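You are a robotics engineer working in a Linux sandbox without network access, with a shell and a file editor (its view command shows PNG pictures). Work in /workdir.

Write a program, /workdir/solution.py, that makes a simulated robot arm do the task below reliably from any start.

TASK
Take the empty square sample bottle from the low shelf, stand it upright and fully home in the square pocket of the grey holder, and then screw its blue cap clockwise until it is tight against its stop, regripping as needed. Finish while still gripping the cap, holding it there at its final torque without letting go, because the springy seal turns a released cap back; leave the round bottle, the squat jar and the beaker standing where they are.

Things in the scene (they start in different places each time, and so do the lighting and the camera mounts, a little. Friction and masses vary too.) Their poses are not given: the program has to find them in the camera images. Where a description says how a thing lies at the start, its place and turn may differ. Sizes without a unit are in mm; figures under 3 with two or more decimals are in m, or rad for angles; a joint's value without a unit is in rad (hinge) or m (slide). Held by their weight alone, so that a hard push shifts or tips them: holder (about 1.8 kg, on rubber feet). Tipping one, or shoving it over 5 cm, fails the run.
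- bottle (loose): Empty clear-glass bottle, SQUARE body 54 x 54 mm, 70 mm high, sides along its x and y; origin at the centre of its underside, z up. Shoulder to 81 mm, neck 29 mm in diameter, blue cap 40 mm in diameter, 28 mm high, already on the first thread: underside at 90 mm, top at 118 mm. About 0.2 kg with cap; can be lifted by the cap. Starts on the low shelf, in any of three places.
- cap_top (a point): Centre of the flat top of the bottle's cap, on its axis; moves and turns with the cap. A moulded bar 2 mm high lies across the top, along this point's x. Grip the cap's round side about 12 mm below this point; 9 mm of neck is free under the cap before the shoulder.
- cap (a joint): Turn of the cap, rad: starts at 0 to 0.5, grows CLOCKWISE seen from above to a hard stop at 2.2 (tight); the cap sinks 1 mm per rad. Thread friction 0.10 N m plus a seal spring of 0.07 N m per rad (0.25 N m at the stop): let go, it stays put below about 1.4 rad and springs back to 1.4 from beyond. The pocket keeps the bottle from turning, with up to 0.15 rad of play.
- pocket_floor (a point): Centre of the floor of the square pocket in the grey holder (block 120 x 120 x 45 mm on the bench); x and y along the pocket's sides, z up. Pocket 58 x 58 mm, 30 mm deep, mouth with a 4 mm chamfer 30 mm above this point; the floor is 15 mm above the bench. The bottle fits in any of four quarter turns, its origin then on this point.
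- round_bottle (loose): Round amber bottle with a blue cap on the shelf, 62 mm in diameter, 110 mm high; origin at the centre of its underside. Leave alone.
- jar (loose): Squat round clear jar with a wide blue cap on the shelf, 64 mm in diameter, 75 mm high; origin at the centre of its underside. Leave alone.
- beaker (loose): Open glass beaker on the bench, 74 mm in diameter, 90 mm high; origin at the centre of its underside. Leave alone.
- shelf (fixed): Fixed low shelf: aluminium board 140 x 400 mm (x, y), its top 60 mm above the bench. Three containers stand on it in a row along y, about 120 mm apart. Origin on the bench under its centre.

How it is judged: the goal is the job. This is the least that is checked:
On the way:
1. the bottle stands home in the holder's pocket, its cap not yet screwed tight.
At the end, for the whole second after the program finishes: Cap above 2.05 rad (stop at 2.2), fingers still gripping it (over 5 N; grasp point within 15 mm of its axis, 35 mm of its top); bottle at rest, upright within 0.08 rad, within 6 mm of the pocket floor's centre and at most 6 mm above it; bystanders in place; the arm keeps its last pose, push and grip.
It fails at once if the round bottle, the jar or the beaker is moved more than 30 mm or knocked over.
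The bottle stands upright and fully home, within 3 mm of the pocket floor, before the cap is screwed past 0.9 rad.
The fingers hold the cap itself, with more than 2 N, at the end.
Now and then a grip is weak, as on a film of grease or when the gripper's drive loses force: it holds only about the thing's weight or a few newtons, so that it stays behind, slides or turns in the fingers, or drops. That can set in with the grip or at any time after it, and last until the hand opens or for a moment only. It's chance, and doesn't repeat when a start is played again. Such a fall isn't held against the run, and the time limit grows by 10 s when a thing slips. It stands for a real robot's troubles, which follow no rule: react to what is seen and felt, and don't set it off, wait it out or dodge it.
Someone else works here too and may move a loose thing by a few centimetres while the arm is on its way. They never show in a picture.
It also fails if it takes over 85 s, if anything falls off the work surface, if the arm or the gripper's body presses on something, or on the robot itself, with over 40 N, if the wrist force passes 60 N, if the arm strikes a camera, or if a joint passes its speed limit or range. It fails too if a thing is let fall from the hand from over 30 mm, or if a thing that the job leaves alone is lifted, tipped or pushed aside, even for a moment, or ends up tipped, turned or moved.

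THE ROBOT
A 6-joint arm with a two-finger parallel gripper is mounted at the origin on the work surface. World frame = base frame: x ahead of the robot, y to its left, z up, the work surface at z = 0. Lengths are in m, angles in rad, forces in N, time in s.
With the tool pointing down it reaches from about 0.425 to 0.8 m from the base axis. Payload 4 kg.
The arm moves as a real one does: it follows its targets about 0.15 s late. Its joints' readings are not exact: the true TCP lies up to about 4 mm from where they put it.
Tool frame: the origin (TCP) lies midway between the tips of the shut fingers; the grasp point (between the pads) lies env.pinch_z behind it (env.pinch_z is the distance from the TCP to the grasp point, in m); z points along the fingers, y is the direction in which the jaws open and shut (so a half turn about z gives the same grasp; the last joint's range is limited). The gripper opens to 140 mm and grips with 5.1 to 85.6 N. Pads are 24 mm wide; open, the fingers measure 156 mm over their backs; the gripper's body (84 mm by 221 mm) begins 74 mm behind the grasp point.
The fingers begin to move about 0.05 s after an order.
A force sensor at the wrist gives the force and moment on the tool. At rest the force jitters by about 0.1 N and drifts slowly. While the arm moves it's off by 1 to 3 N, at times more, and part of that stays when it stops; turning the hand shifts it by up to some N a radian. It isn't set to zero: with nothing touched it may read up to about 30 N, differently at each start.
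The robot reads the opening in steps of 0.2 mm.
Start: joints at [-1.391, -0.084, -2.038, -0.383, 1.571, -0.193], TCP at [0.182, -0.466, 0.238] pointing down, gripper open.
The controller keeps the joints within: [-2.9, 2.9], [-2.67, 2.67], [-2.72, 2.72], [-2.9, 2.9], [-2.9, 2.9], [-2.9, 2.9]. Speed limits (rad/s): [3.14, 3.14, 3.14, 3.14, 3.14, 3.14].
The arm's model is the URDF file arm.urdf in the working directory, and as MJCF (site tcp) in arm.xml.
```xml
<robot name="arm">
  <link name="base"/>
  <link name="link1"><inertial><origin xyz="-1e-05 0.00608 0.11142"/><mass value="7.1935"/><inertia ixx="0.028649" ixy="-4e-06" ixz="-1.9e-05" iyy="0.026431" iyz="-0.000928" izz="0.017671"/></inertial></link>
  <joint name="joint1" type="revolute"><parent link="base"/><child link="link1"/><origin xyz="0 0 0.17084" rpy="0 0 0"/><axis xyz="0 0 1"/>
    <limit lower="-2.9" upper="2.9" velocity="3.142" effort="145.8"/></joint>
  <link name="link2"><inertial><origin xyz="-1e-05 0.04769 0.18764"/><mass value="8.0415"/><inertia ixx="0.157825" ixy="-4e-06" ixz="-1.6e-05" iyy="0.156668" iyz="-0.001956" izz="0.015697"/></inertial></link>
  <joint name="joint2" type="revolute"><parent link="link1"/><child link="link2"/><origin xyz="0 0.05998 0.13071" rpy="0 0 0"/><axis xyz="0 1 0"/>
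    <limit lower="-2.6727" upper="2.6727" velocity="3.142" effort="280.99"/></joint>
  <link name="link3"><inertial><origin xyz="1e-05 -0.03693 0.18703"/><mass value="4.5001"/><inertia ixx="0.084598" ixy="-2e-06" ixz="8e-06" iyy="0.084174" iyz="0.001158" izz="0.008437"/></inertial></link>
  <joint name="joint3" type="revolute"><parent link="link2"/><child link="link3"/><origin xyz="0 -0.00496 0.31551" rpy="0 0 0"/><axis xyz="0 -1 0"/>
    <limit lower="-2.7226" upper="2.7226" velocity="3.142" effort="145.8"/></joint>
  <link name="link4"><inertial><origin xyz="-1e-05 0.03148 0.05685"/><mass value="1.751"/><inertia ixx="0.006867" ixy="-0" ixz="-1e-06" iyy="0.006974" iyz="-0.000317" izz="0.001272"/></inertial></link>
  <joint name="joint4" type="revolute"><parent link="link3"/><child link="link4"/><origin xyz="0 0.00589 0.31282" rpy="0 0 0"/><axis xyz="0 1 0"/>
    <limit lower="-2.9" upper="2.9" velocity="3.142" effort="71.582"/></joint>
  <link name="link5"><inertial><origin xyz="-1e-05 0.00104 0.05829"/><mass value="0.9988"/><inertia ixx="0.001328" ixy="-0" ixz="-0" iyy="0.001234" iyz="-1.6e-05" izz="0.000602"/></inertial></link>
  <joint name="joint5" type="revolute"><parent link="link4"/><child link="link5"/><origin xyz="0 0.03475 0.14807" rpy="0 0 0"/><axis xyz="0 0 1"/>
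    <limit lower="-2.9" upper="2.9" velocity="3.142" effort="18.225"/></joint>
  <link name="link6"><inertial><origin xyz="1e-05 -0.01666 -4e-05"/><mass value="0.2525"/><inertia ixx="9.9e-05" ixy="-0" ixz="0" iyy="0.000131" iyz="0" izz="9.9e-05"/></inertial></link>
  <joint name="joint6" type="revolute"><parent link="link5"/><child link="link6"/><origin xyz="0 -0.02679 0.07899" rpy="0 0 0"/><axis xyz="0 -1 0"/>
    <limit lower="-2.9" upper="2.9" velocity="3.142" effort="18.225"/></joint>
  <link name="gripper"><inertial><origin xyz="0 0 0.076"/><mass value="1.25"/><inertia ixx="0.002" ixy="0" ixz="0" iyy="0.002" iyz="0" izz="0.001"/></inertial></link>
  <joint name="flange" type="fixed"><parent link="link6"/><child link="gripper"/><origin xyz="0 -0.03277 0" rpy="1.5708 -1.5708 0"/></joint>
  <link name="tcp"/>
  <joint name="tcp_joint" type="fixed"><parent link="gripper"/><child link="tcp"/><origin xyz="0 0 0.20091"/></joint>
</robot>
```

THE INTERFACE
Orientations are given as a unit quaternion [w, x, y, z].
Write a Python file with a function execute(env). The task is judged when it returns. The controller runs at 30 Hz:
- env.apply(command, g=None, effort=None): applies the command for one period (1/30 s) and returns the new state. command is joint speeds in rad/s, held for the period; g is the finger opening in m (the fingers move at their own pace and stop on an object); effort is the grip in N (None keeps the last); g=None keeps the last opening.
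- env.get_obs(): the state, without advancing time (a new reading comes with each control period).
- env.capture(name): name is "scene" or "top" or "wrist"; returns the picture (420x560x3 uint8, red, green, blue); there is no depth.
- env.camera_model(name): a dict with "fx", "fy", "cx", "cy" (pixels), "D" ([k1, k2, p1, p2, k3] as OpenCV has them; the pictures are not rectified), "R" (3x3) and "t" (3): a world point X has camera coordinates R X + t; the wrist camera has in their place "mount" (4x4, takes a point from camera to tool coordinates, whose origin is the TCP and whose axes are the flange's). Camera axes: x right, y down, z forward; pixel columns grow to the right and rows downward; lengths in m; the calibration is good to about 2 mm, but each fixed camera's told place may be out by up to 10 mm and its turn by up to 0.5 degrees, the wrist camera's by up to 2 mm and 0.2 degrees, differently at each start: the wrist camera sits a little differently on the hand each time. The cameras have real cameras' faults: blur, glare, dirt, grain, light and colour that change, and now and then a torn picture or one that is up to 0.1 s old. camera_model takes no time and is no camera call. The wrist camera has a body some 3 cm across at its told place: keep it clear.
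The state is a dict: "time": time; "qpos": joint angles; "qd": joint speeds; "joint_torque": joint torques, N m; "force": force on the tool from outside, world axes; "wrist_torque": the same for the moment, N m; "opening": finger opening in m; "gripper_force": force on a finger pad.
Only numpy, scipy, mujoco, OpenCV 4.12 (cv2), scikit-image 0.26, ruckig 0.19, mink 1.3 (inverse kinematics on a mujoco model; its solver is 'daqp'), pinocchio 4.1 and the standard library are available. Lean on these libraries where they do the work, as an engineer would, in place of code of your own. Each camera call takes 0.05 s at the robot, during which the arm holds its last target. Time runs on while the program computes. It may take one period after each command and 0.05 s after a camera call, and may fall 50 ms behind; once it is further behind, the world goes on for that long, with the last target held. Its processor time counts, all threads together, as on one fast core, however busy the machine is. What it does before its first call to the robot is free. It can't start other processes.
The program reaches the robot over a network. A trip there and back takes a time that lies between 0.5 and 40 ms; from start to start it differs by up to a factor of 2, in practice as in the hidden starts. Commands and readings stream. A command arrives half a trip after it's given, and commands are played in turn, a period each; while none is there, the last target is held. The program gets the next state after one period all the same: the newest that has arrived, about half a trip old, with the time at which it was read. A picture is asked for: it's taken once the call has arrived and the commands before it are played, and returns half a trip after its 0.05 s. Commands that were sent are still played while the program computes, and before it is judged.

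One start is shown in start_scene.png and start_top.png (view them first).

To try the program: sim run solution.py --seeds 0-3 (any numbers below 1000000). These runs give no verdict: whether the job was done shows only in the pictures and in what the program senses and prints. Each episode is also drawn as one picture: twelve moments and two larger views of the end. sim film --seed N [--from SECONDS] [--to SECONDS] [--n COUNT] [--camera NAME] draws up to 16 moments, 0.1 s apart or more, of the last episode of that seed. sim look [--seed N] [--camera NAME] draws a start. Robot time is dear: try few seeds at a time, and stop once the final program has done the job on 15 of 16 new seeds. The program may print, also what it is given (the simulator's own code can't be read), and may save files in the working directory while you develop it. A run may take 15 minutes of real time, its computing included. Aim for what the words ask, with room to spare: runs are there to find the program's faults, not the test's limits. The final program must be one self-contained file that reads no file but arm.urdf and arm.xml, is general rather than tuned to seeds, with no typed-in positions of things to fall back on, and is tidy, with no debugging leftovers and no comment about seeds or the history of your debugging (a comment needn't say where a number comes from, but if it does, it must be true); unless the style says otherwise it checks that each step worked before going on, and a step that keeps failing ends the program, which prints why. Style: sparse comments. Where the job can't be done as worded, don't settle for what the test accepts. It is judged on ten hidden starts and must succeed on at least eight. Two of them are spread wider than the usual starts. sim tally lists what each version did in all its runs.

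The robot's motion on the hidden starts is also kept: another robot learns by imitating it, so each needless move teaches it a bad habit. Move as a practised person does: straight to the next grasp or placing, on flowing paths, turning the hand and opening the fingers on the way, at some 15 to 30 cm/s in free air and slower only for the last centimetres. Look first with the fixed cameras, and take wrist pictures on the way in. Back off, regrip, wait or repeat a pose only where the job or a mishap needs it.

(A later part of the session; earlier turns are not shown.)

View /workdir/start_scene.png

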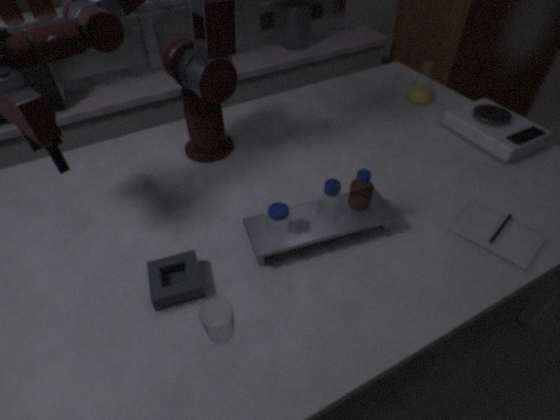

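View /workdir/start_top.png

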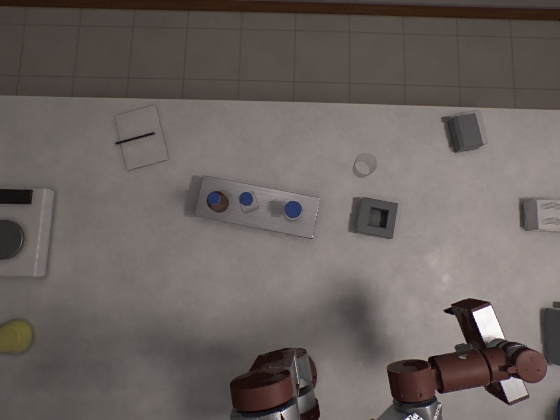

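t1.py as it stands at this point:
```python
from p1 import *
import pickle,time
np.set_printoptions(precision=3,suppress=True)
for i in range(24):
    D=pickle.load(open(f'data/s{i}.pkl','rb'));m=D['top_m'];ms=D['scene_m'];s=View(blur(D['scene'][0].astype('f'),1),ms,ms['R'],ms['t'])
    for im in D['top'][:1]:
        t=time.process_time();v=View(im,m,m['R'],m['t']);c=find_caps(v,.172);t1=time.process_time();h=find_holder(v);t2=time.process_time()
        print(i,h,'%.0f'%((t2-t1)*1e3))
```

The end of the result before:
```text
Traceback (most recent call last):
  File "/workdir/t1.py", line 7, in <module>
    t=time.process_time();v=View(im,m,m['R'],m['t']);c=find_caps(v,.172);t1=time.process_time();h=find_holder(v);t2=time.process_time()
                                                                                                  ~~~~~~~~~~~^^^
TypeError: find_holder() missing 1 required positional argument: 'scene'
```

```bash
cd /workdir; sed -i "s/find_holder(v)/find_holder(v,s)/" t1.py; python3 t1.py
```

```text
[0.64, 0.28, 0.32] 0 (np.float32(0.6414784), array([ 0.392, -0.188]), np.float64(0.9424777960769379)) 37
[0.73, 0.34, 0.25] 1 (np.float32(0.72668856), array([ 0.507, -0.207]), np.float64(1.3613568165555772)) 37
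[0.69, 0.41, 0.35] 2 (np.float32(0.68985707), array([ 0.579, -0.193]), np.float64(1.3613568165555772)) 37
[0.68, 0.39, 0.3] 3 (np.float32(0.68355775), array([ 0.516, -0.241]), np.float64(0.9424777960769379)) 36
[0.71, 0.25, 0.22] 4 (np.float32(0.7137493), array([ 0.599, -0.241]), np.float64(0.20943951023931953)) 39
[0.73, 0.35, 0.27] 5 (np.float32(0.7297751), array([ 0.467, -0.2  ]), np.float64(0.10471975511965977)) 41
[0.75, 0.4, 0.27] 6 (np.float32(0.75386834), array([ 0.54, -0.2 ]), np.float64(0.10471975511965977)) 40
[0.66, 0.28, 0.3] 7 (np.float32(0.656053), array([ 0.452, -0.264]), np.float64(1.1519173063162573)) 39
[0.64, 0.3, 0.36] 8 (np.float32(0.64342815), array([ 0.378, -0.239]), np.float64(0.5235987755982988)) 38
[0.57, 0.3, 0.38] 9 (np.float32(0.5668593), array([ 0.49, -0.17]), np.float64(1.3613568165555772)) 37
[0.6, 0.25, 0.29] 10 (np.float32(0.5970735), array([ 0.463, -0.209]), np.float64(0.41887902047863906)) 36
[0.6, 0.34, 0.2] 11 (np.float32(0.60008574), array([ 0.581, -0.224]), np.float64(1.2566370614359172)) 35
[0.77, 0.44, 0.49] 12 (np.float32(0.7728922), array([ 0.57 , -0.316]), np.float64(0.20943951023931953)) 35
[0.66, 0.28, 0.36] 13 (np.float32(0.6554768), array([ 0.516, -0.318]), np.float64(0.3141592653589793)) 36
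[0.68, 0.36, 0.29] 14 (np.float32(0.68279), array([ 0.569, -0.317]), np.float64(0.5235987755982988)) 37
[0.74, 0.39, 0.34] 15 (np.float32(0.73803407), array([ 0.412, -0.178]), np.float64(0.5235987755982988)) 36
[0.71, 0.35, 0.29] 16 (np.float32(0.71438104), array([ 0.47 , -0.358]), np.float64(0.5235987755982988)) 38
[0.72, 0.34, 0.27] 17 (np.float32(0.72468096), array([ 0.484, -0.343]), np.float64(1.1519173063162573)) 38
[0.71, 0.34, 0.21] 18 (np.float32(0.71305454), array([ 0.461, -0.099]), np.float64(1.1519173063162573)) 37
[0.68, 0.3, 0.31] 19 (np.float32(0.68034303), array([ 0.551, -0.179]), np.float64(1.0471975511965976)) 37
[0.69, 0.37, 0.38] 20 (np.float32(0.6948737), array([ 0.458, -0.206]), np.float64(0.0)) 37
[0.71, 0.35, 0.39] 21 (np.float32(0.71326226), array([ 0.454, -0.124]), np.float64(1.4660765716752369)) 35
[0.69, 0.38, 0.38] 22 (np.float32(0.6852944), array([ 0.438, -0.255]), np.float64(1.1519173063162573)) 37
[0.71, 0.35, 0.33] 23 (np.float32(0.71139485), array([ 0.517, -0.119]), np.float64(0.9424777960769379)) 36
```

```bash
cd /workdir; sed -i '/print(\[round/d' p1.py; cat > p2.py <<'E'


def circle(radius, z, n=48):
    a = np.linspace(0, 2 * np.pi, n, endpoint=False)
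    return np.stack([radius * np.cos(a), radius * np.sin(a), np.full(n, z)], -1)


def fit_cap(view, guess, within, free_height=False):
    """Fit the upright cap's outline to the blue patches near guess; gives its top's centre or None."""
    blue = blur(blueness(view.rgb), 1.0)
    labels, _ = ndimage.label(blur(blue, 2) > 0.1)
    rim = np.vstack([circle(CAP_RADIUS, 0), circle(CAP_RADIUS, CAP_BOTTOM - CAP_TOP)])
    ways = circle(1, 0, 32)[:, :2].T
    found = []
    for n, box in enumerate(ndimage.find_objects(labels), 1):
        box = tuple(slice(max(s.start - 3, 0), s.stop + 3) for s in box)
        patch, own = blue[box], labels[box] == n
        if own.sum() < 300:
            continue
        core = ndimage.binary_dilation(own, iterations=2) & (patch > 0.45 * np.median(patch[own]))
        pixels = (np.argwhere(ndimage.binary_opening(core, iterations=2)) + [s.start for s in box])[:, ::-1]
        extent = (pixels @ ways).max(0)
        fit = optimize.least_squares(
            lambda p: (view.project(rim + [p[0], p[1], guess[2]]) @ ways).max(0) + p[2] - extent,
            [*guess[:2], 0], x_scale=[1e-3, 1e-3, 1], loss="soft_l1", max_nfev=30)
        found.append((np.linalg.norm(fit.x[:2]-guess[:2]),fit.x,np.abs(fit.fun).mean()))
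    return min(found,key=lambda f:f[0])


class Arm:
    def __init__(self, env):
        self.env = env
        self.model = mujoco.MjModel.from_xml_path("arm.xml")
        self.data = mujoco.MjData(self.model)
        self.obs = env.get_obs()
        self.q = np.array(self.obs["qpos"])
        place, axes = self.fk(self.q)
        self.goal = np.array([*place, np.arctan2(axes[1, 0], axes[0, 0])])
        self.pose = self.goal.copy()
        self.strokes = []
        self.opening, self.effort = None, None

    def fk(self, q):
        self.data.qpos[:] = q
        mujoco.mj_kinematics(self.model, self.data)
        return self.data.site_xpos[0].copy(), self.data.site_xmat[0].reshape(3, 3).copy()

    def ik(self, pose):
        q, jac = self.q.copy(), np.zeros((6, 6))
        wanted = turn_z(pose[3]) * [1, -1, -1]
        for _ in range(3):
            place, axes = self.fk(q)
            mujoco.mj_comPos(self.model, self.data)
            mujoco.mj_jacSite(self.model, self.data, jac[:3], jac[3:], 0)
            error = np.r_[pose[:3] - place, Rotation.from_matrix(wanted @ axes.T).as_rotvec()]
            q += jac.T @ np.linalg.solve(jac @ jac.T + 1e-5 * np.eye(6), error)
        return q

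    def go(self, goal, speed=0.28, spin=1.3):
        move = np.asarray(goal) - self.goal
        span = max(np.linalg.norm(move[:3]) / speed, abs(move[3]) / spin, 1e-4)
        size = max(np.linalg.norm(move[:3]), 0.2 * abs(move[3]), 1e-5)
        ask, stroke = ruckig.InputParameter(1), ruckig.Trajectory(1)
        ask.current_position, ask.target_position = [1], [0]
        ask.max_velocity, ask.max_acceleration, ask.max_jerk = [1 / span], [0.8 / size], [5 / size]
        ruckig.Ruckig(1).calculate(ask, stroke)
        left = [stroke.at_time(t)[0][0] for t in np.arange(DT, stroke.duration, DT)]
        self.strokes.append([move * s for s in reversed(left)])
        self.goal = self.goal + move

    def step(self):
        self.strokes = [s for s in self.strokes if s]
        self.pose = self.goal - sum(s.pop() for s in self.strokes)
        speeds = (self.ik(self.pose) - self.q) / DT
        speeds /= max(1, abs(speeds).max() / 2.2)
        self.q += speeds * DT
        self.obs = self.env.apply(speeds, self.opening, self.effort)

    def run(self, early=0.0):
        while any(len(s) * DT > early for s in self.strokes):
            self.step()

    def wait(self, seconds):
        for _ in range(round(seconds / DT)):
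            self.step()

    def look(self, name):
        model = self.env.camera_model(name)
        image = self.env.capture(name)
        self.obs = self.env.get_obs()
        if name != "wrist":
            return View(image, model, model["R"], model["t"])
        place, axes = self.fk(self.obs["qpos"])
        mount = np.asarray(model["mount"])
        R = (axes @ mount[:3, :3]).T
        return View(image, model, R, -R @ (place + axes @ mount[:3, 3]))
E
cat > p3.py <<'E'

def execute(env):
    np.set_printoptions(precision=4,suppress=True)
    arm=Arm(env)
    top,scene=arm.look('top'),arm.look('scene')
    caps=find_caps(top,.172)
    xy=min(caps,key=lambda c:((c[1]-.0395)/.004)**2+20*max(amber(top,c[0])+amber(scene,c[0]),0))[0]
    _,h,hy=find_holder(top,scene)
    yaw=np.arctan2(xy[1],xy[0])-.2
    arm.opening,arm.effort=.08,40
    cap=np.r_[xy,.178]
    for z in(.25,.20):
        arm.go([*cap[:2],z,yaw]);arm.run();arm.wait(.3)
        f=fit_cap(arm.look('wrist'),cap,.06);print(f);cap[:2]=f[1][:2]
    arm.go([*cap[:2],.1545,yaw],.1);arm.run();arm.wait(.3)
    print(fit_cap(arm.look('wrist'),cap,.06))
    arm.opening=0;arm.wait(1)
    print(fit_cap(arm.look('wrist'),cap,.06),arm.obs['opening'],arm.fk(arm.obs['qpos'])[0]-arm.pose[:3])
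    arm.go([*cap[:2],.29,yaw]);arm.run();arm.look('wrist')
    arm.go([*h,.29,yaw]);arm.run(.6);arm.look('wrist');arm.run()
    for z in(.22,.16):
        arm.go([*h,z,yaw]);arm.run();arm.wait(.3);arm.look('wrist')
E
cat > rec.py <<'E'

_execute=execute
def execute(env):
    import pickle
    class W:
        pinch_z=env.pinch_z
        def __init__(s): s.log=[];s.pics=[]
        def apply(s,c,g=None,effort=None):
            o=env.apply(c,g,effort);s.log.append((np.array(c),g,effort,o));return o
        def get_obs(s): return env.get_obs()
        def camera_model(s,n): return env.camera_model(n)
        def capture(s,n):
            o=env.get_obs();im=env.capture(n);s.pics.append((n,im,env.camera_model(n),o,env.get_obs()));return im
    w=W();f='data/run_%d.pkl'%(abs(env.get_obs()['force'][0])*1e6)
    try:_execute(w)
    finally:
        print(f);pickle.dump((w.log,w.pics),open(f,'wb'))
E
cat > go.sh <<'E'
#!/bin/bash
# usage: go.sh seeds prefix files...
s=$1;p=$2;shift 2;cat "$@" rec.py > dev.py; sim run dev.py --seeds $s > log.txt; grep -v data/run_ log.txt
python3 - <<P
import re,os
for b in re.split(r'(?m)^seed ',open('log.txt').read())[1:]:
    m=re.search(r'data/run_\d+.pkl',b)
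    if m: os.rename(m[0],'data/$p%s.pkl'%b.split(':')[0])
P
E
chmod +x go.sh; time ./go.sh 0-5 e p1.py p2.py p3.py
```

```text
seed 0: ran (12.87 s, 0.06 s of it while the program computed)
  peaks (forces smoothed over 0.04 s; joint_speed as a share of its limit): {'wrist_N': 4.53, 'joint_speed': 0.25}
  printed:
    (np.float64(0.008608681378231644), array([ 0.5977,  0.0812, -2.959 ]), np.float64(1.0522721446996628))
    (np.float64(0.0006655470803531905), array([ 0.5971,  0.081 , -3.6803]), np.float64(1.4793217491572435))
    (np.float64(0.0008163602005818574), array([ 0.5963,  0.0809, -5.1062]), np.float64(2.053977429294302))
    (np.float64(0.0005521119036495512), array([ 0.5965,  0.0811, -4.6637]), np.float64(2.2620002372448598)) 0.039277 [ 0.0054 -0.0002  0.0057]
seed 1: ran (13.0 s, 0.05 s of it while the program computed)
  peaks (forces smoothed over 0.04 s; joint_speed as a share of its limit): {'wrist_N': 3.74, 'joint_speed': 0.26}
  printed:
    (np.float64(0.01719956946407358), array([ 0.5729,  0.1348, -2.0861]), np.float64(0.7954675384715554))
    (np.float64(0.000510324303687921), array([ 0.5728,  0.1343, -2.8296]), np.float64(0.6589870588178186))
    (np.float64(0.0005685238370882375), array([ 0.5725,  0.1338, -3.6096]), np.float64(0.7231776980973196))
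    (np.float64(0.0010924498886518972), array([ 0.5718,  0.1339, -2.2018]), np.float64(2.449641125851036)) 0.039277 [0.0054 0.0003 0.0057]
seed 2: ran (12.97 s, 0.06 s of it while the program computed)
  peaks (forces smoothed over 0.04 s; joint_speed as a share of its limit): {'wrist_N': 3.88, 'joint_speed': 0.27}; upsets: ['holder was moved 19 mm at 11.1 s']
  printed:
    (np.float64(0.00992726965915602), array([ 0.536 ,  0.1484, -2.3206]), np.float64(0.7891898118808098))
    (np.float64(0.0006272455447533387), array([ 0.5366,  0.1483, -2.7258]), np.float64(0.8037684514820467))
    (np.float64(0.0001979217687967237), array([ 0.5368,  0.1484, -2.7874]), np.float64(0.6151193952957034))
    (np.float64(0.002398054780441308), array([ 0.5359,  0.1506, -0.4194]), np.float64(2.3759817504542404)) 0.039277 [0.0055 0.0005 0.0056]
seed 3: ran (13.9 s, 0.06 s of it while the program computed)
  peaks (forces smoothed over 0.04 s; joint_speed as a share of its limit): {'wrist_N': 4.1, 'joint_speed': 0.28}; upsets: ['holder was moved 25 mm at 1.5 s']
  printed:
    (np.float64(0.0031047672190843948), array([ 0.6549,  0.2259, -1.492 ]), np.float64(0.8087565178311737))
    (np.float64(0.00033031966546367893), array([ 0.6548,  0.2256, -1.5503]), np.float64(0.8089065649756139))
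    (np.float64(0.00014103780631207738), array([ 0.6548,  0.2254, -1.2536]), np.float64(0.7829179048597502))
    (np.float64(0.0009851833233478031), array([ 0.6549,  0.2265, -1.4903]), np.float64(1.0777438899998526)) 0.039277 [0.0049 0.0009 0.0059]
seed 4: ran (13.35 s)
  peaks (forces smoothed over 0.04 s; joint_speed as a share of its limit): {'wrist_N': 3.85, 'joint_speed': 0.27}
  printed:
    (np.float64(0.008403315874954126), array([ 0.5197,  0.1943, -2.98  ]), np.float64(0.9430810860394955))
    (np.float64(0.0005532540420796597), array([ 0.5192,  0.194 , -4.7222]), np.float64(1.3095992380403385))
    (np.float64(0.0006698852862766355), array([ 0.5186,  0.194 , -6.5624]), np.float64(1.8159651974721365))
    (np.float64(0.0019506363877228026), array([ 0.519 ,  0.1921, -3.183 ]), np.float64(4.605190009479388)) 0.039277 [0.0054 0.0009 0.0056]
seed 5: ran (12.78 s)
  peaks (forces smoothed over 0.04 s; joint_speed as a share of its limit): {'wrist_N': 3.49, 'joint_speed': 0.31}
  printed:
    (np.float64(0.0037660418805908775), array([ 0.4346,  0.1542, -2.2235]), np.float64(0.682141443237381))
    (np.float64(0.0005011729742087958), array([ 0.4342,  0.1539, -3.4753]), np.float64(1.0827339147955424))
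    (np.float64(0.0007130318660416021), array([ 0.435 ,  0.1539, -3.5019]), np.float64(0.7381730942388329))
    (np.float64(0.002162746272817837), array([ 0.4344,  0.1517, -0.3275]), np.float64(3.2850640431667775)) 0.039277 [0.0056 0.0007 0.0056]
seed 0 drawn, picture: /workdir/pics/film_32_0.png
seed 1 drawn, picture: /workdir/pics/film_32_1.png
seed 2 drawn, picture: /workdir/pics/film_32_2.png
seed 3 drawn, picture: /workdir/pics/film_32_3.png
seed 4 drawn, picture: /workdir/pics/film_32_4.png
seed 5 drawn, picture: /workdir/pics/film_32_5.png
6 run

real	0m30.764s
user	0m0.060s
sys	0m0.014s
```

```bash
cd /workdir; cat > t3.py <<'E'
import pickle,numpy as np,cv2
R=[]
for i in range(6):
    log,pics=pickle.load(open(f'data/e{i}.pkl','rb'))
    R.append(np.hstack([pics[k][1][90:340,160:400] for k in (2,3,4,5,7,8,9)]))
cv2.imwrite('pics/a.png',np.vstack(R)[...,::-1])
np.set_printoptions(precision=3,suppress=True,linewidth=200)
q=np.array([-1.391, -0.084, -2.038, -0.383, 1.571, -0.193])
for k,(c,g,e,o) in enumerate(log):
    q=q+c/30
    if k%8==0:print('%.2f'%o['time'],((o['qpos']-q)*1e3).round(1),c.round(2),o['force'].round(1),o['wrist_torque'],round(o['opening'],4),round(o['gripper_force'],1))
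print([(p[3]['time'],p[4]['time']) for p in pics])
E
python3 t3.py; python3 -c "import matplotlib"
```

View /workdir/pics/a.png

```text
0.13 [ 0.5  8.   8.8 28.7 -0.1  0.5] [ 0.   -0.24 -0.54 -0.73 -0.   -0.  ] [ 1.6 -9.4 -1.5] [-0.639 -0.062 -0.282] 0.1404 0.0
0.40 [-17.6  37.7  28.9  -3.   -0.3  13.4] [ 0.19 -0.4  -0.33  0.07  0.   -0.14] [  1.3 -10.3  -1.5] [-0.701 -0.045 -0.274] 0.0944 0.0
0.67 [-50.4  90.3  61.3 -27.7  -0.3  24.6] [ 0.41 -0.68 -0.44  0.24  0.   -0.16] [ 1.7 -9.4 -2.2] [-0.661 -0.039 -0.239] 0.0801 0.0
0.93 [-67.1  87.   45.6 -42.4  -0.2  12.2] [ 0.52 -0.62 -0.3   0.32  0.   -0.05] [ 0.8 -8.6 -1.2] [-0.611 -0.089 -0.215] 0.0801 0.0
1.20 [-84.7  67.8  25.9 -44.3  -0.2  -5.7] [ 0.65 -0.46 -0.16  0.3  -0.    0.08] [ 0.5 -8.1 -1.3] [-0.622 -0.099 -0.161] 0.0801 0.0
1.47 [-102.1   35.1    8.6  -30.1   -0.2  -23.5] [ 0.77 -0.21 -0.05  0.16 -0.    0.2 ] [ 2.2 -9.2 -2.2] [-0.622 -0.071 -0.069] 0.0801 0.0
1.73 [-113.9   -5.9   -6.    -4.2   -0.1  -35.5] [ 0.83  0.08  0.05 -0.03 -0.    0.27] [  1.7 -10.5  -1.2] [-0.622 -0.088 -0.022] 0.0801 0.0
2.00 [-115.3  -47.3  -21.8   23.    -0.1  -37.2] [ 0.82  0.36  0.15 -0.2  -0.    0.25] [ 2.1 -9.5 -0.7] [-0.604 -0.097  0.026] 0.0801 0.0
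2.27 [-106.5  -76.9  -38.1   36.9   -0.2  -28.7] [ 0.74  0.54  0.28 -0.27 -0.    0.17] [ 1.  -9.9 -1.7] [-0.622 -0.129  0.074] 0.0801 0.0
2.53 [-91.7 -92.7 -56.5  35.6  -0.1 -14.4] [ 0.62  0.63  0.41 -0.23 -0.    0.06] [  1.9 -10.5  -1.7] [-0.612 -0.125  0.153] 0.0801 0.0
2.80 [-44.4 -56.6 -42.1  15.9   0.1  -1.5] [ 0.2   0.24  0.18 -0.06  0.   -0.01] [ 2.6 -8.5 -1.8] [-0.534 -0.178  0.213] 0.0801 0.0
3.07 [-2.7 -6.6 -5.7  1.7 -0.   0.1] [ 0. -0.  0.  0. -0.  0.] [ 1.8 -9.4 -2. ] [-0.572 -0.171  0.222] 0.0801 0.0
3.38 [-0.2 -1.3 -0.1  0.9 -0.2  0.4] [-0.    0.01 -0.02 -0.02  0.   -0.  ] [ 1.6 -9.8 -1.9] [-0.624 -0.144  0.22 ] 0.0801 0.0
3.65 [  2.3 -25.4  36.7  57.4  -0.2   2.7] [-0.01  0.24 -0.31 -0.55  0.   -0.01] [ 1.5 -8.6 -1.8] [-0.604 -0.146  0.208] 0.0801 0.0
3.92 [  2.5 -18.6  19.6  40.3  -0.2   2.2] [-0.    0.06 -0.05 -0.11  0.   -0.  ] [ 1.9 -9.9 -3.6] [-0.603 -0.162  0.22 ] 0.0801 0.0
4.18 [ 1.2 -0.7  1.9  1.6 -0.2  0.9] [-0.  0.  0.  0.  0.  0.] [ 2.  -9.5 -1.6] [-0.617 -0.155  0.211] 0.0801 0.0
4.51 [ 0.7 -7.1  7.7 13.5 -0.2  0.6] [-0.    0.11 -0.11 -0.22  0.   -0.  ] [ 1.3 -9.4 -1.5] [-0.607 -0.151  0.22 ] 0.0801 0.0
4.78 [  0.7 -30.5  25.   55.1  -0.2   0.7] [-0.    0.24 -0.18 -0.42  0.   -0.  ] [ 0.4 -9.6 -1.9] [-0.612 -0.144  0.203] 0.0801 0.0
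5.04 [  0.4 -13.4   9.1  25.2  -0.2   0.6] [-0.    0.02 -0.01 -0.03  0.   -0.  ] [ 2.3 -8.6 -3.1] [-0.583 -0.153  0.206] 0.0801 0.0
5.31 [ 0.4 -0.6  1.2  0.6 -0.1  0.5] [ 0. -0.  0.  0.  0.  0.] [ 2.1 -9.8 -1.9] [-0.616 -0.151  0.204] 0.0801 0.0
5.62 [ 0.4 -0.1  0.3 -0.3 -0.2  0.5] [-0. -0.  0.  0.  0. -0.] [ 1.8 -9.7 -2. ] [-0.627 -0.154  0.205] 0.0558 0.0
5.89 [ 0.4  0.1  0.2 -0.4 -0.2  0.5] [ 0.  0.  0.  0. -0. -0.] [  1.8 -10.   -1.6] [-0.639 -0.124  0.21 ] 0.0393 40.0
6.16 [ 0.4  0.1  0.2 -0.4 -0.2  0.5] [ 0.  0.  0. -0. -0.  0.] [ 1.7 -9.8 -1.2] [-0.636 -0.109  0.199] 0.0393 40.0
6.42 [ 0.4  0.2  0.2 -0.5 -0.2  0.5] [ 0. -0.  0.  0.  0.  0.] [ 1.8 -9.8 -1.2] [-0.644 -0.106  0.205] 0.0393 40.0
6.74 [  0.3  33.1 -21.8 -49.   -0.2   0.5] [-0.   -0.35  0.23  0.58  0.   -0.  ] [  1.  -10.2  -4.8] [-0.6   -0.112  0.222] 0.0393 40.0
7.01 [   0.4   64.8  -78.  -136.3   -0.2    0.5] [ 0.   -0.41  0.62  1.03 -0.    0.  ] [ 2.3 -9.4 -4.7] [-0.599 -0.156  0.224] 0.0393 40.0
7.28 [  0.5  21.3 -61.6 -84.   -0.2   0.5] [ 0.   -0.08  0.3   0.37 -0.    0.  ] [  1.9 -10.6  -1.2] [-0.623 -0.168  0.215] 0.0393 40.0
7.59 [ 2.3  1.6 -4.6 -4.9 -0.2  2.3] [-0.04 -0.02 -0.01  0.    0.   -0.04] [ 1.8 -9.7 -3.6] [-0.615 -0.161  0.206] 0.0393 40.0
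7.86 [50.3 16.1 11.5 -5.3  0.3 48.2] [-0.49 -0.14 -0.1   0.04  0.   -0.49] [ 1.8 -8.5 -3.5] [-0.458 -0.162  0.22 ] 0.0393 40.0
8.12 [86.9  9.4  6.9 -3.4 -0.2 86.1] [-0.63 -0.03 -0.02  0.01  0.   -0.63] [ 3.  -9.4 -4.3] [-0.559 -0.137  0.21 ] 0.0393 40.0
8.39 [ 85.  -15.  -10.    4.7  -0.5  85.5] [-0.6   0.14  0.1  -0.04  0.   -0.6 ] [ 1.8 -9.5 -4.6] [-0.58 -0.15  0.19] 0.0393 40.0
8.66 [ 77.5 -36.8 -26.8  10.6  -0.5  78.2] [-0.54  0.29  0.22 -0.07  0.   -0.54] [ 2.  -9.1 -3.8] [-0.572 -0.149  0.21 ] 0.0393 40.0
8.97 [ 61.1 -48.6 -39.5  10.   -0.4  61.2] [-0.38  0.32  0.27 -0.05  0.   -0.38] [ 1.7 -9.6 -3.3] [-0.551 -0.184  0.204] 0.0393 40.0
9.24 [ 15.9 -16.3 -15.6   3.2  -1.1  18.5] [-0.04  0.04  0.03 -0.    0.   -0.04] [  1.3 -10.9  -2.8] [-0.726 -0.166  0.212] 0.0393 40.0
9.51 [ 1.9 -5.7 14.8 19.3 -0.4  1.3] [-0.    0.06 -0.22 -0.28  0.   -0.  ] [ 1.5 -9.7 -3.4] [-0.584 -0.127  0.202] 0.0393 40.0
9.78 [  1.6 -26.6  55.5  79.7  -0.3   0.5] [ 0.    0.21 -0.39 -0.6  -0.    0.  ] [  2.2 -10.6  -3.1] [-0.582 -0.155  0.203] 0.0393 40.0
10.04 [ 1.4 -8.7 13.7 26.4 -0.3  0.4] [ 0.    0.01 -0.02 -0.03 -0.    0.  ] [ 1.2 -9.6 -3.9] [-0.574 -0.172  0.209] 0.0393 40.0
10.31 [ 0.9 -0.8  1.8  0.7 -0.2  0.4] [-0. -0.  0.  0.  0.  0.] [ 1.7 -9.6 -3.4] [-0.599 -0.167  0.218] 0.0393 40.0
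10.62 [ 0.6 -9.6 12.3 20.1 -0.2  0.5] [-0.    0.13 -0.17 -0.3   0.   -0.  ] [ 1.9 -9.  -3.5] [-0.595 -0.157  0.197] 0.0393 40.0
10.89 [  0.6 -42.   36.6  76.9  -0.2   0.4] [ 0.    0.31 -0.24 -0.55 -0.    0.  ] [ 1.1 -9.9 -3.8] [-0.606 -0.155  0.225] 0.0393 40.0
11.16 [ 0.3 -7.2  5.6 17.3 -0.1  0.5] [ 0.  0. -0. -0. -0.  0.] [ 2.2 -9.3 -4.9] [-0.586 -0.158  0.208] 0.0393 40.0
11.43 [ 0.4 -0.8  1.2  0.2 -0.1  0.5] [ 0. -0.  0.  0.  0.  0.] [ 1.7 -9.5 -3.4] [-0.599 -0.172  0.208] 0.0393 40.0
[(0.0, 0.05), (0.05, 0.1), (3.2667, 3.3167), (4.2833, 4.3417), (5.375, 5.425), (6.425, 6.475), (7.4417, 7.4917), (8.6583, 8.7083), (10.375, 10.425), (11.425, 11.4833)]
Traceback (most recent call last):
  File "<string>", line 1, in <module>
    import matplotlib
ModuleNotFoundError: No module named 'matplotlib'
```

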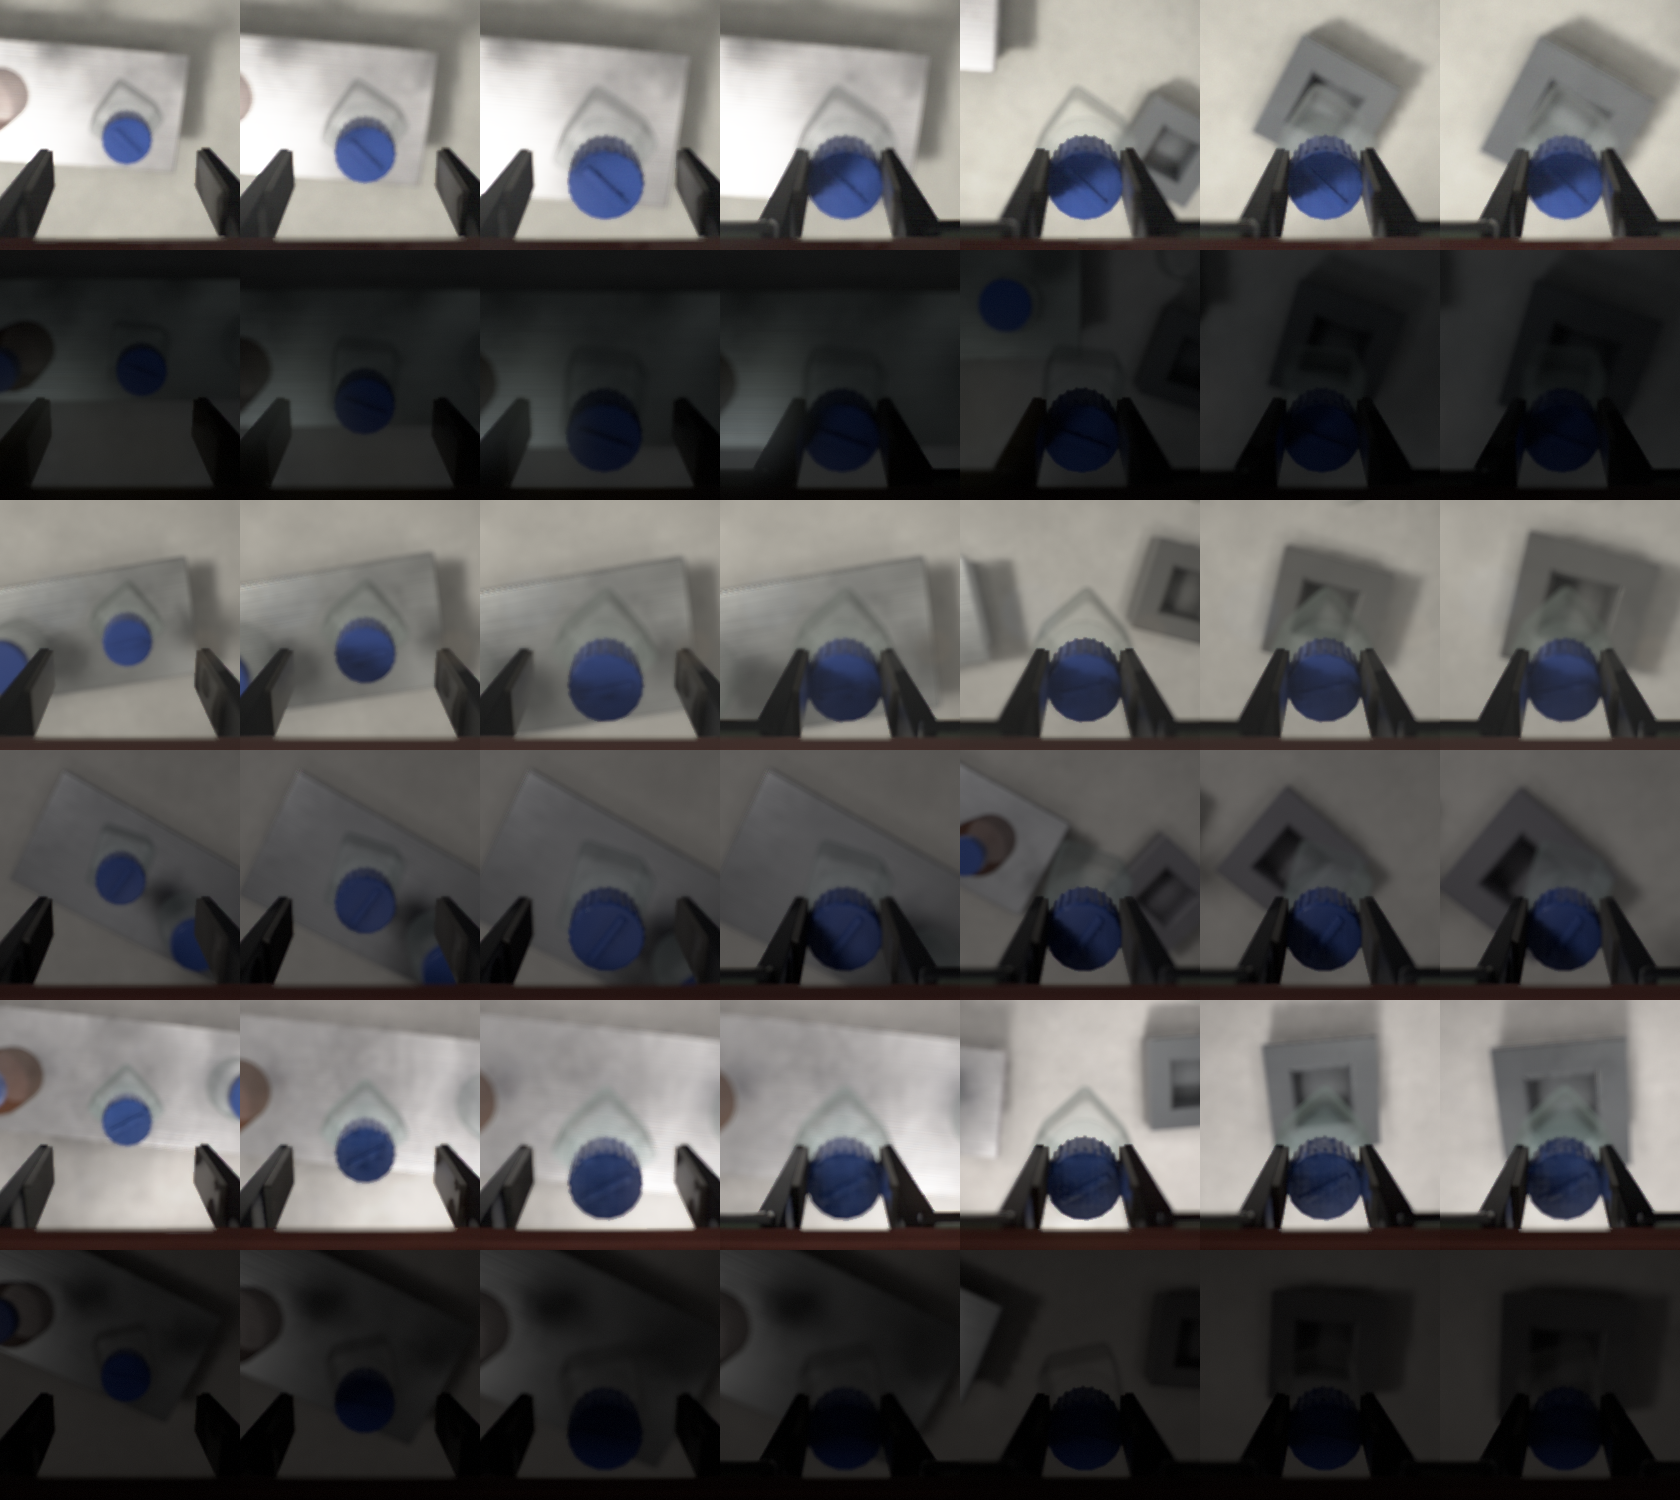

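```bash
cd /workdir; cat > off.py <<'E'
import pickle,numpy as np,cv2,time
np.set_printoptions(precision=3,suppress=True,linewidth=200)
class Fake:
    pinch_z=.0115
    def __init__(s,p):s.p=p
    def get_obs(s):return s.p[4]
    def camera_model(s,n):return s.p[2]
    def capture(s,n):return s.p[1]
def load(f,Arm):
    log,pics=pickle.load(open(f'data/{f}.pkl','rb'))
    V=[]
    for p in pics:
        a=Arm(Fake(p));v=a.look(p[0]);v.tcp,v.axes=a.fk(p[4]['qpos']);v.name=p[0];v.time=p[4]['time'];V.append(v)
    return log,V
E
cat > t3.py <<'E'
exec(open('p1.py').read()+open('p2.py').read())
from off import *
R=[]
for i in range(6):
    log,V=load(f'e{i}',Arm)
    c=fit_cap(V[3],np.r_[V[3].tcp[:2],.178],1)[1][:2]
    row=[]
    for k in(2,3,4,5,6,7):
        d=V[k].tcp-V[5].tcp if k>5 else np.zeros(3)
        p=V[k].plan(c+d[:2]-.06,c+d[:2]+.0599,.06+d[2],.0005)
        g=np.log(p+3);g=g-np.median(g[140:200,60:180].reshape(-1,3),0)
        g=np.clip(150+g*400,0,255).astype('u1');cv2.circle(g,(120,120),54,(255,0,0));row.append(g)
    R.append(np.hstack(row))
    a=Arm(Fake((0,0,0,0,log[0][3])))
    A=np.array([[o['qpos'][0]-o['qpos'][5],o['wrist_torque'][2],o['joint_torque'][5],o['qd'][5],*o['force']] for c,g,e,o in log])
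    print(i,A[:100:9].T,A[175:190].std(0),sep='\n')
cv2.imwrite('pics/a.png',np.vstack(R)[...,::-1])
E
python3 t3.py
```

View /workdir/pics/a.png

```text
0
[[ -1.198  -1.186  -1.086  -0.948  -0.81   -0.672  -0.534  -0.396  -0.258  -0.126  -0.066  -0.064]
 [  0.069   0.068   0.062   0.057   0.057   0.036   0.03    0.018   0.002   0.001  -0.01   -0.012]
 [ -0.007  -0.189   0.208   0.203   0.181   0.179   0.186   0.169   0.171  -0.128  -0.199  -0.149]
 [ -0.     -0.008   0.042   0.126   0.187   0.201   0.166   0.098   0.019  -0.042  -0.009  -0.   ]
 [  4.082   3.402   3.049   3.555   3.546   3.626   3.836   4.26    2.411   3.938   3.693   3.215]
 [  7.876   7.439   8.293   8.031   8.887   7.425   8.404   8.517   7.457   6.994   7.654   7.622]
 [-13.134 -13.209 -14.126 -13.165 -13.669 -14.124 -13.061 -12.827 -13.129 -12.544 -13.332 -13.343]]
[0.    0.004 0.03  0.    0.132 0.09  0.157]
1
[[-1.198 -1.185 -1.08  -0.934 -0.787 -0.64  -0.493 -0.347 -0.2   -0.055  0.046  0.058]
 [ 0.008  0.013 -0.014 -0.023 -0.044 -0.053 -0.067 -0.087 -0.076 -0.108 -0.104 -0.106]
 [-0.014 -0.141 -0.116  0.214  0.186  0.194  0.148  0.194  0.149 -0.186 -0.147 -0.221]
 [-0.    -0.033 -0.017  0.08   0.172  0.22   0.205  0.141  0.052 -0.039 -0.027 -0.002]
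 [ 1.138  0.809  1.165 -0.025  2.442  0.43   0.713  2.749  1.683  0.758  1.762  1.422]
 [-7.402 -7.721 -7.525 -7.062 -6.523 -6.997 -7.167 -6.645 -5.822 -6.035 -5.991 -6.724]
 [-3.296 -3.242 -4.473 -2.782 -2.738 -3.843 -3.021 -2.206 -3.544 -2.946 -3.607 -3.337]]
[0.    0.006 0.016 0.    0.199 0.112 0.183]
2
[[ -1.198  -1.184  -1.078  -0.928  -0.779  -0.629  -0.479  -0.329  -0.18   -0.032   0.062   0.071]
 [  0.038   0.047   0.052   0.033   0.039   0.032   0.022   0.021   0.003   0.006  -0.001  -0.006]
 [ -0.011  -0.236  -0.132   0.209   0.193   0.162   0.148   0.143   0.183  -0.213  -0.146  -0.123]
 [  0.     -0.039  -0.036   0.064   0.162   0.22    0.213   0.15    0.059  -0.036  -0.021  -0.001]
 [ -0.037  -0.911  -0.65    0.114  -0.021   0.003  -1.903   0.878  -0.182  -1.724  -0.211  -0.337]
 [ -2.924  -4.36   -3.819  -3.468  -4.011  -3.463  -2.09   -2.523  -2.39   -1.67   -2.022  -3.05 ]
 [-11.437 -11.782 -10.187 -10.872 -12.848 -12.573 -12.243 -12.238 -10.929 -12.007 -11.379 -11.384]]
[0.    0.009 0.025 0.    0.123 0.115 0.142]
3
[[-1.198 -1.186 -1.089 -0.956 -0.822 -0.688 -0.554 -0.42  -0.286 -0.153 -0.02   0.097]
 [ 0.028  0.017  0.027  0.015  0.019  0.018  0.017  0.02   0.018  0.017  0.006  0.011]
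 [ 0.007 -0.196  0.213  0.175  0.198  0.185  0.178  0.148  0.149 -0.231 -0.214 -0.174]
 [-0.001 -0.01   0.039  0.132  0.208  0.241  0.217  0.15   0.065  0.    -0.092 -0.081]
 [ 3.958  2.738  2.575  4.624  2.621  5.265  3.45   4.719  4.412  2.532  2.391  3.854]
 [-0.036 -2.047  0.21  -0.461 -0.224  0.757  0.783 -0.112 -0.586  0.133 -0.203  0.449]
 [ 0.333  0.379 -1.373 -1.067  1.2    1.733  0.214  0.458 -1.902 -0.767 -0.833  0.503]]
[0.    0.007 0.019 0.002 0.2   0.549 0.168]
4
[[ -1.198  -1.184  -1.073  -0.918  -0.762  -0.606  -0.45   -0.294  -0.138   0.017   0.141   0.165]
 [  0.071   0.06    0.046   0.035   0.014   0.004  -0.018  -0.014  -0.039  -0.049  -0.067  -0.062]
 [ -0.021  -0.24   -0.156   0.174   0.225   0.19    0.201   0.189   0.134  -0.056  -0.18   -0.19 ]
 [ -0.001  -0.058  -0.084   0.001   0.142   0.229   0.246   0.189   0.091   0.001  -0.038  -0.003]
 [ -9.054 -10.202  -9.746  -8.671  -8.273  -9.777  -7.925  -8.944 -10.035  -7.651  -8.599  -8.233]
 [ -0.763  -1.091  -1.956  -0.27   -0.881  -1.093  -2.26   -0.547  -0.766  -0.358   1.62   -1.036]
 [ -2.749  -2.885  -2.447  -2.853  -2.227  -2.429  -2.652  -3.101  -2.528  -2.755  -1.946  -2.962]]
[0.    0.006 0.02  0.    0.16  0.114 0.196]
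5
[[ -1.198  -1.182  -1.062  -0.894  -0.723  -0.554  -0.384  -0.213  -0.044   0.105   0.146   0.147]
 [ -0.282  -0.267  -0.231  -0.175  -0.114  -0.062   0.014   0.108   0.153   0.205   0.209   0.222]
 [ -0.037  -0.228  -0.191  -0.152   0.215   0.22    0.187   0.159   0.108   0.153   0.15    0.181]
 [ -0.     -0.088  -0.166  -0.057   0.086   0.213   0.266   0.224   0.117   0.009   0.001   0.001]
 [  1.62    0.9     0.727   0.045   1.315   1.568   1.747   2.112   1.904   2.56    1.219   0.913]
 [ -9.42   -9.477 -10.237  -8.505  -8.26   -7.552  -9.095  -9.476 -10.455  -9.098  -9.497  -9.765]
 [ -1.529  -1.784  -1.71   -0.961  -2.635  -2.756  -2.177  -2.06   -1.674  -1.787  -1.899  -2.03 ]]
[0.    0.008 0.026 0.    0.229 0.132 0.141]
```

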